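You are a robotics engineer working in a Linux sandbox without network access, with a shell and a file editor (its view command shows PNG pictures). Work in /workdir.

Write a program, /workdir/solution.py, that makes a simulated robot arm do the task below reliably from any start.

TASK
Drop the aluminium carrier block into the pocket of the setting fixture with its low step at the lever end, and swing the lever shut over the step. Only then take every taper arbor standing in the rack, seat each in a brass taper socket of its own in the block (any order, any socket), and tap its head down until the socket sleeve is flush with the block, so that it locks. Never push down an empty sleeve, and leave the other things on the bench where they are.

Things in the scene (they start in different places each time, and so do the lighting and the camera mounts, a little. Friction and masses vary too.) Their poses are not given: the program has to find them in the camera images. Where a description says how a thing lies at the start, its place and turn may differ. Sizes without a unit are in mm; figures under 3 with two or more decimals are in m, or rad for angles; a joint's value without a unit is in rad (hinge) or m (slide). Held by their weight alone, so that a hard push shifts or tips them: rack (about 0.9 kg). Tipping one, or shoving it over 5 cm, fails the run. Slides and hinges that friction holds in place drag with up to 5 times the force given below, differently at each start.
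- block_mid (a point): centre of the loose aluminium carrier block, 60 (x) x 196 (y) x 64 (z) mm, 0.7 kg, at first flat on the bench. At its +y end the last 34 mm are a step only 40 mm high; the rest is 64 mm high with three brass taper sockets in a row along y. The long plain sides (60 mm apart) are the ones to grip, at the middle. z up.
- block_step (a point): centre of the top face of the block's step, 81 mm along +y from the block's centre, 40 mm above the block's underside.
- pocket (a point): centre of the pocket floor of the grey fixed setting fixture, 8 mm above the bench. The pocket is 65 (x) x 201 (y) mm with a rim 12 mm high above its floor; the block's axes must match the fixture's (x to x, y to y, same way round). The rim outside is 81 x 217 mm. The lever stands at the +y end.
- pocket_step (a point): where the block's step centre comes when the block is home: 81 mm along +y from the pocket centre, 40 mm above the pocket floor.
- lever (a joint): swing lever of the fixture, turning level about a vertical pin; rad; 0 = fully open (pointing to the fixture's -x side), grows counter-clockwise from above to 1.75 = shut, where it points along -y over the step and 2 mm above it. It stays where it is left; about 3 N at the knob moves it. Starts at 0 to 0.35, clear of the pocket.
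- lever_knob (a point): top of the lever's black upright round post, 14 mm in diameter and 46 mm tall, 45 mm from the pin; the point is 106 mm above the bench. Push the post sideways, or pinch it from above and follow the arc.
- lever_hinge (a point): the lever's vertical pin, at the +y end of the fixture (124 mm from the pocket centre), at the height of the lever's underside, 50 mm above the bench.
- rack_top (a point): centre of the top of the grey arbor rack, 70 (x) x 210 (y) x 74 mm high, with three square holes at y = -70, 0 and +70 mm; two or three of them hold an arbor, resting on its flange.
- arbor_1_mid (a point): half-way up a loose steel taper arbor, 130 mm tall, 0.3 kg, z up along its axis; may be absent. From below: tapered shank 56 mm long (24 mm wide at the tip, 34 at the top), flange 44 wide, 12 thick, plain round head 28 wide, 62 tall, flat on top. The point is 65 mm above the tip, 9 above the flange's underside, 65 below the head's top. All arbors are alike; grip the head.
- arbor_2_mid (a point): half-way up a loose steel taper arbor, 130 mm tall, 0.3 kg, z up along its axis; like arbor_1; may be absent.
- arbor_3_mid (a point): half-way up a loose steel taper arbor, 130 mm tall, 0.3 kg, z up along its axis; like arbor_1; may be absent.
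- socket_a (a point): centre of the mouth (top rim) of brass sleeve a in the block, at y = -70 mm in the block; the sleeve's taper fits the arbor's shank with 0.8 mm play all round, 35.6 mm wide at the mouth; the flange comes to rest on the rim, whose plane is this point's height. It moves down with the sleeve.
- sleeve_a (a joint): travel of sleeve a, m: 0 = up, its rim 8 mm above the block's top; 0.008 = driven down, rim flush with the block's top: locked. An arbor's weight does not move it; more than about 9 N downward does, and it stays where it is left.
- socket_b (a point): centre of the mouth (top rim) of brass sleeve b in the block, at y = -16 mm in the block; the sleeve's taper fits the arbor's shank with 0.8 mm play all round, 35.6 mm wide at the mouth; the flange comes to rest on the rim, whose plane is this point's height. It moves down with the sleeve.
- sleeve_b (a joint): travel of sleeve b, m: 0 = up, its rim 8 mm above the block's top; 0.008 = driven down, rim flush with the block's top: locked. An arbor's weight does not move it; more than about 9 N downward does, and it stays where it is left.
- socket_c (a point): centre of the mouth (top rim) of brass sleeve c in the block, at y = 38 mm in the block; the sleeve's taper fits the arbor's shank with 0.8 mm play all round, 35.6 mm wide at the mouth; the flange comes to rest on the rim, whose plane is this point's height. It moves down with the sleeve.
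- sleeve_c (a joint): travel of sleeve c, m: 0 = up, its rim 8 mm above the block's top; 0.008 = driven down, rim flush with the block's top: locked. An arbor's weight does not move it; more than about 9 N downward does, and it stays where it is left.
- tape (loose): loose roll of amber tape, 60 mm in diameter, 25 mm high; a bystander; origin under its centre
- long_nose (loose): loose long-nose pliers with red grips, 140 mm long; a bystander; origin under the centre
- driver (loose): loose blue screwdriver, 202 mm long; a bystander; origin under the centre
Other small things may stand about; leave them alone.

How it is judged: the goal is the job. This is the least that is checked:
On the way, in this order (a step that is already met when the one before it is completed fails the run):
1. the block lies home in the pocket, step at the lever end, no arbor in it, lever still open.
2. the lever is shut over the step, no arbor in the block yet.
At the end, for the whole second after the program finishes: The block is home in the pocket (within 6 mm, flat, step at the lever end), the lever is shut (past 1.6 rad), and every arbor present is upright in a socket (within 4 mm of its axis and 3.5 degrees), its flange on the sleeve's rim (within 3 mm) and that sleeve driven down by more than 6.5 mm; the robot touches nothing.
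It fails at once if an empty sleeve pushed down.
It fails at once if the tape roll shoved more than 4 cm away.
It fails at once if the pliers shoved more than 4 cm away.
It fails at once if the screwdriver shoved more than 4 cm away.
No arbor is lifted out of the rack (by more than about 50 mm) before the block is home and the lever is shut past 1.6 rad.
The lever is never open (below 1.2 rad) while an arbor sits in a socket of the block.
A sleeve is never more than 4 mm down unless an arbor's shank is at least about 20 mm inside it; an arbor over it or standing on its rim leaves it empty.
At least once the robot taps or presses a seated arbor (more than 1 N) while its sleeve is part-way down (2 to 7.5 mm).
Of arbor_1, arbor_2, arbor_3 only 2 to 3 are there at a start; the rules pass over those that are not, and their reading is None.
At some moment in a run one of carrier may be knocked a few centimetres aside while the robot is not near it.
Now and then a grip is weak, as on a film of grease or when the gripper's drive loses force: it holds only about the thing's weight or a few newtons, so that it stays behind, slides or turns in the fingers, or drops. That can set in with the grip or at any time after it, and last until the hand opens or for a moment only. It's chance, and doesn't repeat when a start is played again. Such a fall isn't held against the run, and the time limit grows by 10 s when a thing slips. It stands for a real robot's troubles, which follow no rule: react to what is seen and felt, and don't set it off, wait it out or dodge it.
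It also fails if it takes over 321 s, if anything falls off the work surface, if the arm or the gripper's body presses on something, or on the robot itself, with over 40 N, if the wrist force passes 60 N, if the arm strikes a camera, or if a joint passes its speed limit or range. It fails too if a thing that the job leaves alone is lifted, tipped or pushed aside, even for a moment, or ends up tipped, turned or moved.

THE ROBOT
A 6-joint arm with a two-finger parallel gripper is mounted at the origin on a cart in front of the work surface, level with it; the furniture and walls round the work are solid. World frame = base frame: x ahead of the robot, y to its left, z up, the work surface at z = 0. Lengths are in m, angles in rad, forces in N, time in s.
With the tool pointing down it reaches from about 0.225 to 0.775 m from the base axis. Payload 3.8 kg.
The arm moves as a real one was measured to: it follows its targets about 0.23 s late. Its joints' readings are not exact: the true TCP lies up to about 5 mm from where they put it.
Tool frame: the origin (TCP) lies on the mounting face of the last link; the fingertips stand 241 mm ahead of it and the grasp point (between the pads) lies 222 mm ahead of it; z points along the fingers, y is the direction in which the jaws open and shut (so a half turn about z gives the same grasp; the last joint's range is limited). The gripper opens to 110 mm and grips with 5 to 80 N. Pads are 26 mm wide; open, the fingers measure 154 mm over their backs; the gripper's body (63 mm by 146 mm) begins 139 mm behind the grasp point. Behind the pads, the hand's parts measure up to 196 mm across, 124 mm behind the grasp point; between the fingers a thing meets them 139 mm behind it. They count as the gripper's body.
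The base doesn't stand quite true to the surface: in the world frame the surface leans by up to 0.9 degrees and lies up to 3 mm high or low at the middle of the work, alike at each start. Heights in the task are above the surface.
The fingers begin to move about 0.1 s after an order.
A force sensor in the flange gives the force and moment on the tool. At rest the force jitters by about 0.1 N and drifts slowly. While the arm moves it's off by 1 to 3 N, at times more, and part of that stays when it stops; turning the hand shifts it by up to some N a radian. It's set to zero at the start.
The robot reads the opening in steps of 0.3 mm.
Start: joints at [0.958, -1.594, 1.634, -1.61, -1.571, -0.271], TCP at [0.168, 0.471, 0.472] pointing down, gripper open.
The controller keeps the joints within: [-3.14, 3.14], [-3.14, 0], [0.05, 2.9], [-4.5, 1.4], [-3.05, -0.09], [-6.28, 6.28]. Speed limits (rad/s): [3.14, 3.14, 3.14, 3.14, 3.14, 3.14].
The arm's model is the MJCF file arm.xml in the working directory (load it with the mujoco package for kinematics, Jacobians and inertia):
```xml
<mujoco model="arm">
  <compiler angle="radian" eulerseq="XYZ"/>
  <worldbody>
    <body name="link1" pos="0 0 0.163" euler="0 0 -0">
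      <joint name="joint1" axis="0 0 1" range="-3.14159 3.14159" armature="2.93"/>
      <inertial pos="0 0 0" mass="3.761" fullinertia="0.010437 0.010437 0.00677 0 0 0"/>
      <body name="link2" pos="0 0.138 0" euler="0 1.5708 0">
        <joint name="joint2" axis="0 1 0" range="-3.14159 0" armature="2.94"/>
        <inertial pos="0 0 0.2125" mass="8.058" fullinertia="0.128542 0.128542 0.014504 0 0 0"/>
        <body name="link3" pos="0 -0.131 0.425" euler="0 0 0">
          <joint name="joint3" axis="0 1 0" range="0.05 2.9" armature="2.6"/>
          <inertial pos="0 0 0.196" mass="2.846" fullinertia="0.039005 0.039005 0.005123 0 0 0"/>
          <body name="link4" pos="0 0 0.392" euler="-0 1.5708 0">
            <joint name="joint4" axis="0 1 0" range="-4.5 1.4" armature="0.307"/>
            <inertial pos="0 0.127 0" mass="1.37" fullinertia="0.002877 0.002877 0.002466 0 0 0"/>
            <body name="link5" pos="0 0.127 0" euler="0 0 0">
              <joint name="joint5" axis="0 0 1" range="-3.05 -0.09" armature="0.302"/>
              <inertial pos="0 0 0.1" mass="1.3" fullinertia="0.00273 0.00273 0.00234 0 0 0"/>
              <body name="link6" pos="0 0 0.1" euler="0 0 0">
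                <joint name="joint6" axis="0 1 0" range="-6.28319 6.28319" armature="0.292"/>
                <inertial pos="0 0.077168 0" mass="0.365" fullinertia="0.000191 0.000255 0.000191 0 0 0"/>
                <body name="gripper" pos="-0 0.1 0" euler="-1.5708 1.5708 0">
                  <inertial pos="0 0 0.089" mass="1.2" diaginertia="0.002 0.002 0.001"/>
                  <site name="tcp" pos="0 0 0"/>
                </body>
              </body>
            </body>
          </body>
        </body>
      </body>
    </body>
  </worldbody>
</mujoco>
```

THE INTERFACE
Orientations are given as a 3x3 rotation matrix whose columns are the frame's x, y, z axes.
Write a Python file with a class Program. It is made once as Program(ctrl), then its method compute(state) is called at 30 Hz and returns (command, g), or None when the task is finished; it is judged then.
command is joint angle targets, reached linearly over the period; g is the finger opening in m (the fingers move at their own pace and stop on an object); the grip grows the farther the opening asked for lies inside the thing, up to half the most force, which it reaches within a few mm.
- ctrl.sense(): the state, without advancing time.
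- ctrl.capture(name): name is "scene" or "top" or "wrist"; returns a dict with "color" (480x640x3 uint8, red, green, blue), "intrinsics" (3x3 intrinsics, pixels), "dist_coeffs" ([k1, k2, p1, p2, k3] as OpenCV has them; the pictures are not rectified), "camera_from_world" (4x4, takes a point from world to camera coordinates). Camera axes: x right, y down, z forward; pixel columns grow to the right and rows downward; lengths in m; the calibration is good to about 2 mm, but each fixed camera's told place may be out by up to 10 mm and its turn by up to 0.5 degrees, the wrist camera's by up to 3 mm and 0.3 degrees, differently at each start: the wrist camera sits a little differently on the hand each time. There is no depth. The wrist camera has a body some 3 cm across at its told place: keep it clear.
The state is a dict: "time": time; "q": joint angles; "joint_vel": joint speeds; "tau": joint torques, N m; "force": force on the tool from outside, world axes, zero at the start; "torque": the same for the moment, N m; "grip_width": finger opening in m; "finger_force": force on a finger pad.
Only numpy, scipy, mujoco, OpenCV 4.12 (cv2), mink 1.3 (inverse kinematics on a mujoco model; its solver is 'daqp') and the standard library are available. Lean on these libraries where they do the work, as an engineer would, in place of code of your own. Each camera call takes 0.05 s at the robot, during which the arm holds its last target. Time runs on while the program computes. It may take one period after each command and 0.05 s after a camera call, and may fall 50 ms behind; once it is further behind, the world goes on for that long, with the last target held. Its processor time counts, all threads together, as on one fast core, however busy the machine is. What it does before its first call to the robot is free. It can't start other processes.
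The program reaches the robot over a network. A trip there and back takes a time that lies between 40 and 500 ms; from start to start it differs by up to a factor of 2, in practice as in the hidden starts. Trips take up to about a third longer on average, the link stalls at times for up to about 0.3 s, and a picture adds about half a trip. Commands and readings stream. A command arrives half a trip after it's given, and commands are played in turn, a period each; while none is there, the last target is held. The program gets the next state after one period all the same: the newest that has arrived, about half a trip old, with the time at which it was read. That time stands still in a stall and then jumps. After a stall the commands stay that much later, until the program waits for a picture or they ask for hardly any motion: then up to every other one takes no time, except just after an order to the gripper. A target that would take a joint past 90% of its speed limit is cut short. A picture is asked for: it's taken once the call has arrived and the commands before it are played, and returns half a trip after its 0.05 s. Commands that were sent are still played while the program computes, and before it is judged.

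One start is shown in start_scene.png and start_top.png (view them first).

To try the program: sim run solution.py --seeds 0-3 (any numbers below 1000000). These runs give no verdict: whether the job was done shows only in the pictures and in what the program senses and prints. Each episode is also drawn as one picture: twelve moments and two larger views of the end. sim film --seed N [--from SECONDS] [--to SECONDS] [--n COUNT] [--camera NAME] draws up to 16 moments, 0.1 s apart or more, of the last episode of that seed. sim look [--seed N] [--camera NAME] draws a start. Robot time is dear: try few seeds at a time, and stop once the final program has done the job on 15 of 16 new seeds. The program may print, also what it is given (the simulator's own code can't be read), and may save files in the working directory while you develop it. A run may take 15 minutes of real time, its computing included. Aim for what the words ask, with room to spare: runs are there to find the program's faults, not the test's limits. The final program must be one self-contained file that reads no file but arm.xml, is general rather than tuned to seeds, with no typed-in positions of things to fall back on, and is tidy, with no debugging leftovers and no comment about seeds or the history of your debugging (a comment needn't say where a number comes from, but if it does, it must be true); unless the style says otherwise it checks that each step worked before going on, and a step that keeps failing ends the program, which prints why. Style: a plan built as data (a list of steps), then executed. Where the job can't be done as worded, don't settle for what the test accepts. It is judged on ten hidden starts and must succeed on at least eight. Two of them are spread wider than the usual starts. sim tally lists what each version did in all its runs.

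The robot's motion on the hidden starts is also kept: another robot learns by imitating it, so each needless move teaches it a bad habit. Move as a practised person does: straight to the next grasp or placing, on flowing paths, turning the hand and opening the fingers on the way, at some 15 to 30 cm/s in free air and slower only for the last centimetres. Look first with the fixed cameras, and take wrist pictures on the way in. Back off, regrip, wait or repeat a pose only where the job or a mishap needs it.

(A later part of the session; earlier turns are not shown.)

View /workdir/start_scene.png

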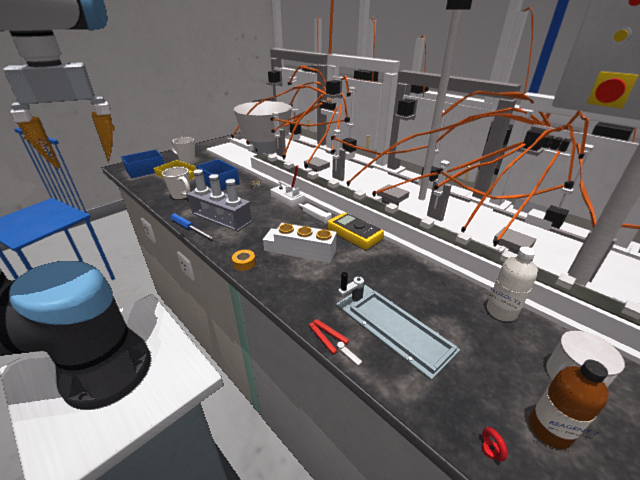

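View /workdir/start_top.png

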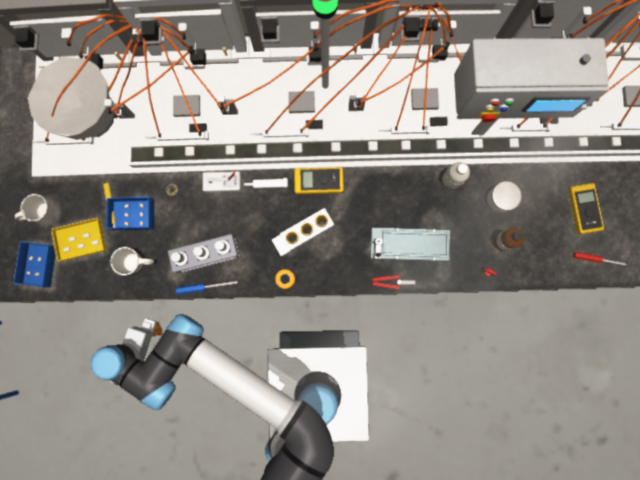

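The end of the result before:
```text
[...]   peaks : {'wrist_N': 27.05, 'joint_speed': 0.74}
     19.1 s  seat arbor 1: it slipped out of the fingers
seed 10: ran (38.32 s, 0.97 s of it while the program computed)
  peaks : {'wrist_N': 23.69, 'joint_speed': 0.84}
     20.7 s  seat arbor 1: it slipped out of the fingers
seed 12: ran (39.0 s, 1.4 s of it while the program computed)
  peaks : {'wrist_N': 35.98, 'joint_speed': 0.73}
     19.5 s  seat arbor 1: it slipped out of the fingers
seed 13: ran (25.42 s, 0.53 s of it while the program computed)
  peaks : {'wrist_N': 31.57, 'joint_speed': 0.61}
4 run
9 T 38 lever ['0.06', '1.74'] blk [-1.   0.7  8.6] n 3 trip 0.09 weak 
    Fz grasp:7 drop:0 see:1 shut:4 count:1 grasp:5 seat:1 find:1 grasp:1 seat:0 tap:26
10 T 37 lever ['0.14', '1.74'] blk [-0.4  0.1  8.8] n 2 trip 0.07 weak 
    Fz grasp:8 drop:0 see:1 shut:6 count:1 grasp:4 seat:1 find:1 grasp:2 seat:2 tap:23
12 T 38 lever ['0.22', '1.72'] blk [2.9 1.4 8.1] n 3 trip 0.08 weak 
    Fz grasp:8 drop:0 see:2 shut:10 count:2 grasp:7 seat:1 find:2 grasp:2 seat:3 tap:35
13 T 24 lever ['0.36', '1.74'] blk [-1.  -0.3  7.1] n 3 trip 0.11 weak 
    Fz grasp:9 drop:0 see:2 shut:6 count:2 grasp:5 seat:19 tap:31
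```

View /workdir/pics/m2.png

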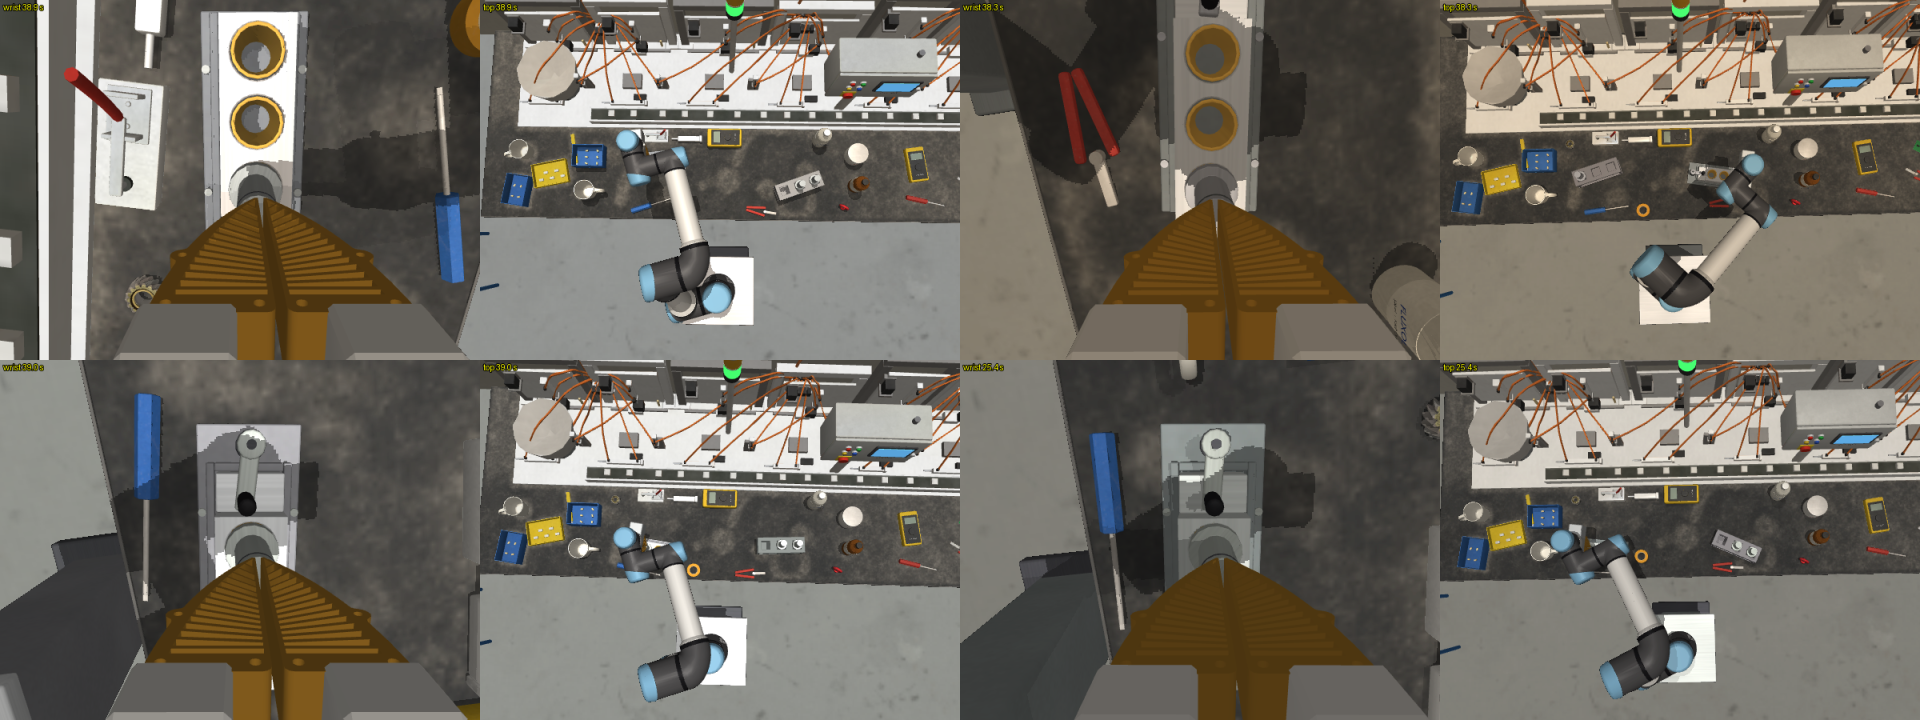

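```bash
cd /workdir; awk 'length>120{print FILENAME":"FNR": "length}' src/[a-d]*.py; cat src/d_task.py
```

```bash
cd /workdir; awk 'length>120' src/[a-c]*.py; python - <<'E'
import re
s=open('solution.py').read()
for n in set(re.findall(r'\b[A-Z][A-Z_]{2,}\b',s))|set(re.findall(r'def (\w+)',s)):
    if len(re.findall(r'\b'+n+r'\b',s))<2: print('once',n)
E
cat src/c_arm.py
```

```text
src/b_vision.py:325: 122
src/b_vision.py:326: 122
src/b_vision.py:348: 122
src/b_vision.py:365: 123
src/c_arm.py:84: 128
src/d_task.py:90: 121
src/d_task.py:93: 123
src/d_task.py:142: 124
src/d_task.py:143: 128
src/d_task.py:165: 127
src/d_task.py:180: 121
src/d_task.py:186: 130
src/d_task.py:293: 125
src/d_task.py:321: 132
src/d_task.py:339: 126
src/d_task.py:373: 128
src/d_task.py:402: 124
src/d_task.py:420: 121
# ---------------------------------------------------------------- the job

BLOCK_GRIP = 0.046           # height of the grasp point on the block
ARBOR_GRIP = 0.040           # and on an arbor
KNOB_GRIP = 0.105            # and on the lever's knob: the fingertips stay above the sleeves
MOUTH = BLOCK_TOP + SLEEVE_TRAVEL
VIEW = 0.22                  # height of the grasp point for a look at the whole rack or block
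CLEARANCE = 0.022
CLUTTER_TOP = 0.18           # the block passes this high where other things may stand
FINGER_STIFFNESS = 20e3      # N/m: the give that the joint readings do not show
PRESS_STIFFNESS = 10e3       # N/m: arm and fingers together, on the high side
SLEEVE_DRAG, PRESS_LIMIT = 45.0, 52.0
TRIES = 4


@dataclass
class Step:
    """An entry of the plan. After a mishap the remedy runs, and the plan resumes so many steps back."""
    name: str
    action: callable
    remedy: "Step" = None
    back: int = 0


class Program:
    def __init__(self, ctrl):
        self.ctrl = ctrl
        self.arm = Arm(ctrl)
        self.aside = self.arm.target         # where the arm does not hide the bench
        self.first_view = None
        self.block = self.fixture = self.rack = None
        self.lever = 0.2
        self.arbor_count = 0
        self.racked = []                     # poses of the arbors in the rack
        self.fallen = None                   # pose of an arbor that lies on the bench
        self.filled = set()                  # the sockets that hold an arbor, by their y
        self.socket = None                   # the socket being filled
        self.held = None                     # pose of what is held, in the hand's frame
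        find_block_again = Step("find the block again", self.find_block_again)
        self.run = self.execute([
            Step("survey the bench", self.survey),
            Step("grasp the block", self.grasp_block, find_block_again),
            Step("drop the block into the pocket", self.place_block, find_block_again, back=1),
            Step("see the block home", self.check_block, find_block_again, back=2),
            Step("shut the lever", self.shut_lever),
            Step("count the arbors", self.plan_arbors),
            Step("withdraw and check the job", self.withdraw),
        ])

    def compute(self, state):
        self.arm.update(state)
        return next(self.run, None)

    def execute(self, plan):
        """Work through the plan. A step may return further steps, which come next."""
        index, remedy, failures = 0, None, Counter()
        while index < len(plan):
            step = remedy or plan[index]
            try:
                further = yield from step.action()
            except Mishap as mishap:
                print(f"{self.arm.state['time']:5.1f} s  {step.name}: {mishap}")
                failures[step.name] += 1
                if failures[step.name] == TRIES:
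                    print(f"Giving up: could not {step.name} in {TRIES} tries: {mishap}.")
                    return
                remedy = remedy or step.remedy
                index -= step.back
                continue
            print(f"{self.arm.state['time']:5.1f} s  {step.name}: done")
            if remedy:
                remedy = None
            else:
                index += 1
                plan[index:index] = further or []

    # ---- what is known of the bench

    @property
    def pocket(self):
        return self.fixture @ frame(POCKET_FLOOR * UP)

    @property
    def aslant(self):
        """Whether the held thing's axis is far from the hand's."""
        return abs(self.held[2, 2]) < 0.85

    def block_is_home(self):
        error = inv(self.pocket) @ self.block
        return norm(error[:2, 3]) < 0.006 and error[2, 3] < 0.006 and abs(yaw_of(error)) < 0.05 and tilt_of(error) < 0.04

    def arbors(self):
        return [*self.racked, *(self.block @ frame((0, y, MOUTH if y == self.socket else BLOCK_TOP)) for y in self.filled)]

    def things(self, but=None):
        known = [("block", self.block), ("fixture", self.fixture), ("lever", lever_pose(self.fixture, self.lever)),
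                 ("rack", self.rack), *(("arbor", pose) for pose in self.arbors())]
        return [(kind, pose) for kind, pose in known if kind != but]

    # ---- paths

    def across(self, thing, point):
        """The hand pointing down at a point of a thing, jaws along the thing's x, turned as little as possible."""
        return hand_down(apply(thing, point), nearest_turn(yaw_of(thing) + np.pi / 2, yaw_of(self.arm.target)))

    def over_to(self, goal, hang=TIP, radius=0.05, opening=None):
        """Vias up and across to above a goal, for a load of some radius that hangs below the grasp point."""
        start = self.arm.target
        path = np.linspace(start[:2, 3], goal[:2, 3], 60)
        tops = [(apply(lever_pose(self.fixture, self.lever), (KNOB_ARM, 0, KNOB_TOP)), KNOB_R),
                *((apply(pose, HEAD_TOP * UP), FLANGE_R) for pose in self.arbors())]
        in_the_way = [top[2] for top, size in tops if norm(path - top[:2], axis=1).min() < radius + size + 0.012]
        height = max([POCKET_FLOOR + MOUTH, *in_the_way]) + CLEARANCE + hang
        up, over = (raised(pose, max(height - pose[2, 3], 0)) for pose in (start, goal))
        return [Via(up), Via(over, opening=opening)]

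    def carry(self, width, *vias, blend=7):
        """Move with a thing in the fingers; stop if it is lost."""
        yield from self.arm.move(*vias, abort=lambda: not self.arm.holds(width), blend=blend)
        if not self.arm.holds(width):
            raise Mishap("it slipped out of the fingers")

    def look_from(self, view, opening=0.08):
        yield from self.arm.move(*self.over_to(view, opening=opening))
        return self.arm.look()

    # ---- reading wrist pictures

    def refine(self, picture, kind, guess, reach, spread=STANDING, rises=(0.0,), held=()):
        """A thing's pose, searched for within some reach of a guess, at one or more heights."""
        def seen(at):
            edges = [EDGES[kind]]
            for y in self.filled if kind == "block" else ():         # its arbors move with it
                edges.append(arbor_edges(at @ frame((0, y, BLOCK_TOP)), picture.eye)[::3])
                edges[-1][:, :3] += (0, y, BLOCK_TOP)
            return picture.in_sight(np.vstack(edges), at, [*self.things(but=kind), (kind, at), *held])

        turns = (0,)
        if reach > 0.01:
            guess = picture.search(seen(guess), guess, reach, gaps=(2, 8))
            reach, turns = 0.01, (-0.012, 0, 0.012)
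        starts = [picture.search(seen(at), at, reach, turns, step=0.0015) for at in (raised(guess, rise) for rise in rises)]
        starts += [guess] + [starts[0] @ frame((0, slip, 0)) for slip in (-0.003, 0.003)]      # end edges have close neighbours
        pose, share = max((picture.fit(seen(start), start, spread) for start in starts), key=lambda fit: fit[1])
        if share < 0.5:
            raise Mishap(f"the {kind} is not seen where it should be")
        return pose

    def locate_held(self, picture, kind):
        """The pose of the thing in the fingers, which may have slid down or even turned about the jaws' axis."""
        def seen(at):
            edges = BLOCK_EDGES if kind == "block" else (arbor_outline if self.aslant else arbor_edges)(at, picture.eye)
            return picture.in_sight(edges, at, [(kind, at)])

        def best_fit(slides, pitches, reach):
            shifts = np.array([frame((0, y, 0)) for y in np.arange(-reach, reach, 0.0006)])
            guesses = []
            for slide, pitch in product(slides, np.radians(pitches)):
                moved = frame(rotvec=(0, pitch, 0)) @ self.held @ frame(-slide * UP)
                middle, candidates = picture.hand @ moved, picture.hand @ moved @ shifts
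                scores = picture.scores(seen(middle), middle, candidates, clear=0.12)
                guesses.append((scores.max(), candidates[scores.argmax()]))
            guesses.sort(key=lambda guess: -guess[0])
            reaches = (8, 5, 3, 2) if kind == "block" else (4, 3, 2)
            return max((picture.fit(seen(guess), guess, GRIPPED, reaches) for _, guess in guesses[:6]), key=lambda fit: fit[1])

        pose, share = best_fit(np.arange(-0.003, 0.05, 0.003), [0], 0.004)
        if share < 0.8:
            turned, turned_share = best_fit(np.arange(-0.006, 0.05, 0.006), np.arange(-36, 37, 3), 0.01)
            if turned_share > max(0.75, share + 0.15):
                pose, share = turned, turned_share
        if share < 0.45:
            raise Mishap(f"the {kind} is not seen in the fingers")
        self.held = inv(picture.hand) @ pose
        return pose

    def locate_block(self, picture):
        """Find the loose block, which may have been knocked aside or have fallen onto something."""
        def fitted(guess, spread):
            return picture.fit(picture.in_sight(BLOCK_EDGES, guess, [("block", guess)]), guess, spread, (10, 6, 4, 3, 2))

        guess = find_block(picture)
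        pose, share = fitted(self.block if guess is None else guess, STANDING)
        if share < 0.85:
            guesses = [guess, *(find_block(picture, base) for base in (0.02, 0.04))]
            guesses.append(picture.search(picture.in_sight(BLOCK_EDGES, self.block), self.block, 0.05, (-0.2, -0.1, 0, 0.1, 0.2)))
            fits = [fitted(fitted(guess, FALLEN)[0], FALLEN) for guess in guesses if guess is not None]
            pose, share = max([(pose, share + 0.05), *fits], key=lambda fit: fit[1])
        if share < 0.6:
            raise Mishap("the block is not seen standing upright")
        self.block = pose

    def standing_arbors(self, picture, places):
        """The poses of the arbors that stand at some places."""
        found = []
        for place in places:
            model = picture.in_sight(arbor_edges(place, picture.eye), place, [("arbor", pose) for pose in places])
            pose, share = picture.fit(model, picture.search(model, place, 0.004, step=0.001), UPRIGHT, (3, 2))
            if share > 0.4:
                found.append(pose)
        return found

    def locate_rack(self, picture):
        self.rack = self.refine(picture, "rack", self.rack, 0.026)
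        return [self.rack @ frame((0, y, RACK_TOP)) for y in HOLE_Y]

    def inspect_rack(self):
        picture = yield from self.look_from(self.across(self.rack, VIEW * UP))
        self.racked = self.standing_arbors(picture, self.locate_rack(picture))

    def inspect_sockets(self):
        """Look whether an arbor has fallen into a free socket."""
        picture = yield from self.look_from(self.across(self.block, VIEW * UP))
        self.block = self.refine(picture, "block", self.block, 0.006, IN_POCKET)
        for y in set(SOCKET_Y) - self.filled:
            rim = circle((0, y, MOUTH), SOCKET_R, 0)[None, :, :3]
            red, _, blue = sample(picture.color, picture.project(apply(self.block, rim)))[0].T
            if np.mean(red > 1.6 * blue) > 0.25:     # bare brass
                continue
            for sunk in (0, SLEEVE_TRAVEL / 2, SLEEVE_TRAVEL):
                if self.standing_arbors(picture, [self.block @ frame((0, y, MOUTH - sunk))]):
                    self.socket = y
                    self.filled.add(y)
                    return

    def inspect_bench(self):
        """Look from above for an arbor lying on the bench."""
        top = yield from self.look_from_above()
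        covered = [apply(self.block, BLOCK_EDGES[:, :3]), apply(self.rack, RACK_EDGES[:, :3])]
        self.fallen = find_fallen_arbor(top, self.first_view, covered)

    def look_from_above(self):
        yield from self.arm.move(*self.over_to(self.aside))
        return Picture(self.ctrl.capture("top"))

    # ---- the block

    def survey(self):
        top = self.first_view = Picture(self.ctrl.capture("top"))
        self.arm.calibrate_camera()
        self.block = find_block(top)
        if self.block is None:
            raise Mishap("the block is not in sight")
        self.fixture = find_fixture(top)
        self.rack = find_rack(top, [self.block, self.fixture])
        self.racked = [self.rack @ frame((0, y, RACK_TOP)) for y in HOLE_Y]      # full until counted
        yield from self.arm.hold(DT)

    def choose_block_grip(self, picture):
        """A hand pose and an opening: low and at the block's middle, unless a neighbour leaves no room there."""
        grips = [(self.across(self.block, (0, shift, height)), opening) for shift, height, opening in
                 product((0, -0.012, 0.012, -0.024, 0.024, -0.04, 0.04), (BLOCK_GRIP, 0.054, 0.062), (0.076, 0.067))]
        if SOLIDS.room(*grips[0], [("rack", self.rack)]) < 0.035:
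            with suppress(Mishap):
                self.racked = self.locate_rack(picture)
        if SOLIDS.room(*grips[0], [("lever", lever_pose(self.fixture, self.lever))]) < 0.035:
            with suppress(Mishap):
                self.fixture = self.refine(picture, "fixture", self.fixture, 0.026, ON_BENCH)
                self.read_lever(picture)
        rooms = [min(SOLIDS.room(*grip, self.things(but="block")), 0.002) for grip in grips]
        if max(rooms) < -0.006:
            raise Mishap("there is no room for the fingers")
        return grips[np.argmax(rooms)]

    def grasp_block(self):
        arm = self.arm
        if self.held is not None:
            return
        # The camera goes to the step's end, from where it sees most of the pocket later on.
        yaw = yaw_of(self.block) - np.pi / 2
        picture = yield from self.look_from(hand_down((*self.block[:2, 3], 0.19), yaw), 0.10)
        self.locate_block(picture)
        if self.block_is_home():
            return
        grasp, opening = self.choose_block_grip(picture)
        above = raised(grasp, 0.11 if apart(grasp, picture.hand) < 0.02 else 0.135)
        yield from arm.move(Via(above, opening=opening), Via(raised(grasp, 0.02)), Via(grasp, 0.12))
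        yield from arm.grip(2 * BLOCK_X)
        self.held = inv(grasp) @ self.block

    def place_block(self):
        arm, width, radius = self.arm, 2 * BLOCK_X, np.hypot(BLOCK_X, BLOCK_Y) + 0.01
        if self.held is None:
            return

        def aim(*search):
            picture = arm.look()
            self.block = self.locate_held(picture, "block")
            self.fixture = self.refine(picture, "fixture", self.fixture, *search)
            return self.pocket @ inv(self.held)

        # Come in a little to one side, where the block does not hide the fixture from the camera.
        view = hand_down(apply(self.fixture, (0.075, 0.04, CLUTTER_TOP + self.held[2, 3])), yaw_of(self.fixture) - np.pi / 2)
        yield from self.carry(width, *self.over_to(view, self.held[2, 3], radius))
        home = aim(0.03, ON_BENCH)
        yield from self.carry(width, Via(raised(home, CLUTTER_TOP - 0.03)), Via(raised(home, 0.026)))
        home = aim(0.006, KNOWN, (0, -0.006, 0.006))
        yield from self.carry(width, Via(raised(home, 0.018), SLOW), Via(raised(home, 0.003), 0.04), blend=4)
        yield from arm.release(0.069)
        self.block, self.held = self.pocket, None

    def find_block_again(self):
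        arm = self.arm
        if arm.holds(2 * BLOCK_X):
            return
        self.held = None
        yield from arm.release(0.076)
        picture = yield from self.look_from(hand_down((*arm.hand[:2, 3], VIEW), yaw_of(arm.target)), 0.11)
        with suppress(Mishap):
            return self.locate_block(picture)
        block = find_block((yield from self.look_from_above()))
        if block is None:
            raise Mishap("the block is not seen standing upright")
        self.block = block

    # ---- the lever

    def at_knob(self, angle):
        """The hand round the knob; it turns part of the way with the lever and ends square to the block."""
        knob = apply(lever_pose(self.fixture, angle), (KNOB_ARM, 0, KNOB_GRIP))
        return hand_down(knob, nearest_turn(yaw_of(self.fixture) + np.pi / 2 + 0.6 * (angle - LEVER_SHUT), yaw_of(self.arm.target)))

    def read_lever(self, picture):
        self.lever, _ = find_lever(picture, self.fixture, np.arange(-0.1, 1.95, 0.02))

    def check_block(self):
        picture = yield from self.look_from(raised(self.at_knob(self.lever), 0.045), 0.072)
        self.fixture = self.refine(picture, "fixture", self.fixture, 0.004, KNOWN)
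        self.block = self.refine(picture, "block", self.block, 0.006)
        self.read_lever(picture)
        if not self.block_is_home():
            raise Mishap("it does not lie flat in the pocket")

    def shut_lever(self):
        arm = self.arm
        yield from arm.move(Via(self.at_knob(self.lever), 0.15, 0.034), blend=5)
        arm.opening = 2 * KNOB_R + 0.002
        give = 0.003 / KNOB_ARM              # play in the fingers and the arm's own give
        yield from arm.move(*(Via(self.at_knob(angle), 0.08) for angle in np.linspace(self.lever, LEVER_SHUT + give, 12)[1:]))
        yield from arm.release(0.04)
        self.read_lever(arm.look())
        if self.lever < 1.65:
            raise Mishap(f"it stands at {self.lever:.2f} rad")

    # ---- the arbors

    def plan_arbors(self):
        yield from self.inspect_rack()
        self.arbor_count = len(self.racked)
        if self.arbor_count < 2:
            raise Mishap("fewer than two are seen")
        find_again = Step("find the arbor again", self.find_arbor_again)
        return [step for n in range(1, self.arbor_count + 1) for step in (
            Step(f"grasp arbor {n}", self.grasp_arbor, find_again),
            Step(f"seat arbor {n}", self.seat_arbor, find_again, back=1),
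            Step(f"tap arbor {n} down", self.tap_arbor, find_again, back=2))]

    def grasp_arbor(self):
        if self.held is not None or self.socket is not None:
            return
        if self.fallen is not None:
            return (yield from self.grasp_fallen_arbor())
        self.racked.sort(key=lambda pose: apart(pose, self.block))
        grasp = self.across(self.racked[0], ARBOR_GRIP * UP)
        yield from self.arm.move(*self.over_to(grasp, opening=0.05), Via(raised(grasp, 0.02)), Via(grasp, 0.12))
        yield from self.arm.grip(2 * HEAD_R)
        self.held = inv(grasp) @ self.racked.pop(0)

    def grasp_fallen_arbor(self):
        """Grip the head aslant, so that the hand can stand the arbor up by leaning the other way."""
        arm = self.arm
        yaw = yaw_of(self.fallen) - np.pi / 2
        picture = yield from self.look_from(hand_down((*self.fallen[:2, 3], 0.15), nearest_turn(yaw, yaw_of(arm.target))), 0.11)
        arbor = self.fallen = fit_fallen_arbor(picture, self.fallen)
        level = hand_down(apply(arbor, 0.046 * UP) + 0.005 * UP, yaw_of(arbor) - np.pi / 2)
        grasp = self.roomiest([level @ frame(rotvec=(0, -lean, 0)) for lean in np.radians((45, 35, 25))], 0.042)
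        before = grasp @ frame(-0.05 * UP)
        yield from arm.move(*self.over_to(before, opening=0.042), Via(before), Via(grasp, SLOW))
        yield from arm.grip(2 * HEAD_R)
        self.held, self.fallen = inv(grasp) @ arbor, None

    def roomiest(self, hands, opening):
        """The first of some leaning hand poses that has room and is within reach, or else the least cramped."""
        rooms = [min(SOLIDS.room(hand, opening, self.things()), 0.004) for hand in hands]
        for room, hand in sorted(zip(rooms, hands), key=lambda option: -option[0]):
            flange = apply(hand, -GRASP_AHEAD * UP)
            if room > -0.003 and norm(flange[:2]) < REACH[1] - 0.06 and self.arm.reaches(hand):
                return hand
        raise Mishap("there is no room for the hand")

    def seat_arbor(self):
        arm, width = self.arm, 2 * HEAD_R
        if self.held is None:
            return
        # The socket farthest from the rack comes first, so that no arbor is carried over another.
        socket = max(set(SOCKET_Y) - self.filled, key=lambda y: apart(self.block @ frame((0, y, 0)), self.rack))
        mouth = (0, socket, MOUTH)
        if not self.aslant:
            home = raised(self.across(self.block, mouth), self.held[2, 3])
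        else:
            hands = [self.block @ frame(mouth, spin) @ inv(self.held) for spin in np.radians(np.arange(0, 360, 20))]
            home = self.roomiest(sorted(hands, key=lambda hand: abs(norm(apply(hand, -GRASP_AHEAD * UP)[:2]) - 0.45)), 0.04)
        yield from self.carry(width, *self.over_to(home, ARBOR_GRIP + SHANK, 0.017))
        picture = arm.look()
        arbor = self.locate_held(picture, "arbor")
        if not self.aslant:
            self.block = self.refine(picture, "block", self.block, 0.006, IN_POCKET, held=[("arbor", arbor)])
        seat = frame(apply(self.block, mouth), yaw_of(arbor))
        home = seat @ inv(self.held)
        vias = [Via(raised(home, SHANK + 0.012), 0.15)]
        if abs(self.held[2, 2]) < 0.998:     # not gripped straight: feel whether the tip has found the mouth
            arm.trace.clear()
            yield from self.carry(width, *vias, Via(raised(home, SHANK - 0.003), 0.04))
            yield from arm.settle()
            forces = np.array(arm.trace)[:, 1]
            if np.median(forces[-3:]) - np.median(forces) > 4:
                raise Mishap("its tip stands on the sleeve's rim")
            vias = []
        # The grip is eased near the seat, so that the socket can straighten the arbor.
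        yield from self.carry(width, *vias, Via(raised(home, 0.04), 0.15), Via(raised(home, 0.015), 0.15, width - 0.002),
                              Via(raised(home, 0.001), SLOW))
        yield from arm.release(0.04)
        if self.aslant:
            yield from arm.move(Via(home @ frame(-0.06 * UP)), Via(raised(home, 0.09)))
        self.socket, self.held = socket, None
        self.filled.add(socket)

    def tap_arbor(self):
        """Drive the head down with the shut fingertips until the force rises above the sleeve's drag."""
        arm = self.arm
        touch = self.across(self.block, (0, self.socket, MOUTH + HEAD_TOP + TIP))
        yield from arm.move(Via(raised(touch, 0.010)), blend=5)
        arm.opening = 0.004
        yield from arm.hold(0.1)
        arm.trace.clear()
        depth = SLEEVE_TRAVEL + 0.004
        for _ in range(10):
            yield from arm.move(Via(raised(touch, -depth), 0.04), blend=4, lead=0.0)
            yield from arm.settle()
            heights, forces = np.transpose(arm.trace)
            forces -= np.median(forces[heights > touch[2, 3] + 0.002])
            travels = touch[2, 3] - heights - forces / FINGER_STIFFNESS
            force, travel = np.median(forces[-3:]), travels[-1]
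            contact = travels[forces < 3].max()
            drag = forces[travels > np.clip(contact + 0.002, 0.003, 0.007)].min(initial=SLEEVE_DRAG)
            flush = force > min(drag + 5, SLEEVE_DRAG) and travel > SLEEVE_TRAVEL / 2
            if flush or not 3 < force < SLEEVE_DRAG:
                break
            remaining = SLEEVE_TRAVEL - (travel - min(contact, 0.003))
            depth += min(max(0.0015, remaining + 0.002), (PRESS_LIMIT - force) / PRESS_STIFFNESS)
        if not flush:
            yield from arm.move(Via(raised(touch, 0.010)), blend=4)
            self.filled.remove(self.socket)
            self.socket = None
            raise Mishap(f"the head went down {travel * 1000:.1f} mm under {force:.0f} N")
        self.socket = None

    def find_arbor_again(self):
        """Look in the rack, in the sockets and on the bench, the likeliest place first."""
        arm = self.arm
        if arm.holds(2 * HEAD_R):
            return
        self.held = self.fallen = None
        lost_at = arm.hand
        yield from arm.release(0.05)
        looks = [(apart(lost_at, self.rack), self.inspect_rack), (apart(lost_at, self.block), self.inspect_sockets),
                 (0.11, self.inspect_bench)]
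        for _, look in sorted(looks, key=lambda entry: entry[0]):
            yield from look()
            if self.fallen is not None or len(self.arbors()) == self.arbor_count:
                return
        raise Mishap("it is neither in the rack nor in a socket, nor lying free on the bench")

    def withdraw(self):
        picture = yield from self.look_from(self.across(self.block, (0, SOCKET_Y[1], VIEW - 0.01)))
        self.fixture = self.refine(picture, "fixture", self.fixture, 0.004, KNOWN)
        self.block = self.refine(picture, "block", self.block, 0.006)
        self.read_lever(picture)
        if not self.block_is_home() or self.lever < 1.6:
            raise Mishap("the block or the lever has moved")
        if len(self.standing_arbors(picture, self.arbors())) < self.arbor_count:
            raise Mishap("an arbor is not seen in its socket")
```

```text
        for axis, distance, along, count in ((x_axis, half_x, half_y * y_axis, 10), (y_axis, half_y, half_x * x_axis, 5)):
            slope = cv2.addWeighted(slope_x, axis[0] * 1000, slope_y, axis[1] * 1000, 0, dtype=cv2.CV_8S).astype(np.int16)
    bright, dark = (sample(grey, picture.project(np.array([apply(lever_pose(fixture, a), part) for a in angles]))).mean(1)
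    ways = [picture.fit(PLATE_EDGES, found[0][1] @ frame(yaw=turn) @ frame((0, -np.mean(PLATE_Y), 0)), ON_BENCH, (3, 2))[0]
            self.ordered.integrate_inplace(mink.solve_ik(self.ordered, [self.task], 1.0, "daqp", 1e-5, limits=self.limits), 1.0)
once compute
once TM_CCOEFF_NORMED
once WARP_INVERSE_MAP
# ---------------------------------------------------------------- the arm

FAST, SLOW, TURN_RATE = 0.28, 0.07, 1.6
SERVO_LAG = 0.08             # the part of the arm's lag that is made up for by leading the targets


@dataclass
class Via:
    """A hand pose on a path, the speed towards it, and a finger opening to order on the way to it."""
    pose: np.ndarray
    speed: float = FAST
    opening: float = None


class Arm:
    """Paths, fingers and senses. Whatever takes time is a generator of (joint targets, opening)."""

    def __init__(self, ctrl):
        self.ctrl = ctrl
        model = mujoco.MjModel.from_xml_path("arm.xml")
        self.ordered, self.measured = mink.Configuration(model), mink.Configuration(model)
        self.task = mink.FrameTask("tcp", "site", position_cost=1.0, orientation_cost=1.0)
        self.limits = [mink.ConfigurationLimit(model, min_distance_from_limits=0.03)]
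        self.trace = deque(maxlen=900)       # recent readings of the hand's height and the upward force
        self.state = None
        self.update(ctrl.sense())
        self.ordered.update(self.state["q"])
        self.opening = min(self.state["grip_width"], 0.11)
        self.correction = self.camera_from_hand = None
        self.trip = 0.0                      # of the network, there and back

    def update(self, state):
        fresh = self.state is None or state["time"] > self.state["time"]
        self.state = state
        self.measured.update(state["q"])
        if fresh:
            self.trace.append((self.hand[2, 3], state["force"][2]))

    @staticmethod
    def hand_of(configuration):
        return configuration.get_transform_frame_to_world("tcp", "site").as_matrix() @ frame(GRASP_AHEAD * UP)

    @property
    def hand(self):
        return self.hand_of(self.measured)

    @property
    def target(self):
        return self.hand_of(self.ordered)

    @property
    def width(self):
        return self.state["grip_width"]

    def calibrate_camera(self):
        asked = self.ctrl.sense()["time"]
        shot = self.ctrl.capture("wrist")
        self.trip = (self.ctrl.sense()["time"] - asked - 0.05) / 1.5
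        self.correction = wrist_correction(shot, self.hand, self.opening)
        self.camera_from_hand = self.correction @ shot["camera_from_world"] @ self.hand

    def look(self):
        shot = self.ctrl.capture("wrist")
        self.update(self.ctrl.sense())
        return Picture(shot, self.correction, self.camera_from_hand, self.width)

    def last_joint_at(self, position, turn):
        """Roughly where the last joint stands once the hand has gone to a position, turning by so much."""
        here = self.target[:2, 3]
        return self.ordered.q[5] + np.arctan2(position[1], position[0]) - np.arctan2(here[1], here[0]) - turn

    def reaches(self, pose):
        """Whether the hand can take a pose with the elbow neither stretched nor folded."""
        trial = mink.Configuration(self.ordered.model, self.ordered.q)
        self.task.set_target(mink.SE3.from_matrix(pose @ frame(-GRASP_AHEAD * UP)))
        for _ in range(30):
            trial.integrate_inplace(mink.solve_ik(trial, [self.task], 1.0, "daqp", 1e-3, limits=self.limits), 0.3)
        return np.allclose(self.hand_of(trial), pose, atol=0.002) and 0.5 < trial.q[2] < 2.55

    def command(self, pose, lead=0.0):
        before = self.ordered.q
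        self.task.set_target(mink.SE3.from_matrix(pose @ frame(-GRASP_AHEAD * UP)))
        for _ in range(2):
            self.ordered.integrate_inplace(mink.solve_ik(self.ordered, [self.task], 1.0, "daqp", 1e-5, limits=self.limits), 1.0)
        return self.ordered.q + (self.ordered.q - before) * lead / DT, self.opening

    def move(self, *vias, abort=lambda: False, blend=7, lead=SERVO_LAG):
        """One flowing path through the vias, corners rounded. It brakes to a stop once abort() is true."""
        def coordinates(pose):
            return np.r_[pose[:3, 3], Rotation.from_matrix(pose[:3, :3] * [1, -1, -1]).as_euler("ZYX")]

        knots, times = [coordinates(self.target)], [0.0]
        for via in vias:
            knot = coordinates(via.pose)
            knot[3] = nearest_turn(knot[3], knots[-1][3], 2 * np.pi)
            last_joint = self.last_joint_at(knot, knot[3] - knots[0][3])
            if abs(last_joint) > (3.5 if abs(knot[3] - knots[-1][3]) > 2.0 else 6.0):
                knot[3] += 2 * np.pi * np.sign(last_joint)
            step = knot - knots[-1]
            times.append(times[-1] + max(norm(step[:3]) / via.speed, norm(step[3:]) / TURN_RATE, 1e-3))
            knots.append(knot)
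        clock = np.arange(2 - blend, np.ceil(times[-1] / DT) + blend) * DT
        path = np.stack([np.interp(clock, times, column) for column in np.transpose(knots)], axis=1)
        for _ in range(2):
            path = uniform_filter1d(path, blend, axis=0, mode="nearest")
        tick, pace = 0.0, 1.0
        while tick <= len(path) - 1 and pace > 0:
            for via in vias[:max(1, np.searchsorted(times, clock[int(tick)]))]:
                self.opening = self.opening if via.opening is None else via.opening
            point = np.array([np.interp(tick, range(len(path)), column) for column in path.T])
            pose = frame(point[:3], rotvec=Rotation.from_euler("ZYX", point[3:]).as_rotvec()) @ hand_down(0, 0.0)
            yield self.command(pose, lead)
            if pace < 1 or abort():
                pace -= 0.125
            tick += pace

    def hold(self, seconds, until=lambda: False):
        for _ in range(round(seconds / DT)):
            if until():
                return
            yield self.ordered.q, self.opening

    def settle(self):
        """Hold until the readings have caught up with the commands and the hand no longer rises or sinks."""
        caught_up = self.state["time"] + self.trip + 0.25
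        yield from self.hold(2.0, lambda: self.state["time"] > caught_up
                             and abs(self.trace[-1][0] - self.trace[-4][0]) < 0.0002)

    def grip(self, width, squeeze=0.010):
        """Close on a thing of a known width."""
        self.opening = width - squeeze
        yield from self.hold(1.8, lambda: self.width < width + 0.002 and self.state["finger_force"] > 1)
        if not self.holds(width):
            raise Mishap(f"the fingers closed to {self.width * 1000:.0f} mm, not {width * 1000:.0f}")

    def release(self, opening):
        self.opening = opening
        yield from self.hold(0.1)

    def holds(self, width):
        return self.opening < width and abs(self.width - width) < 0.006
```

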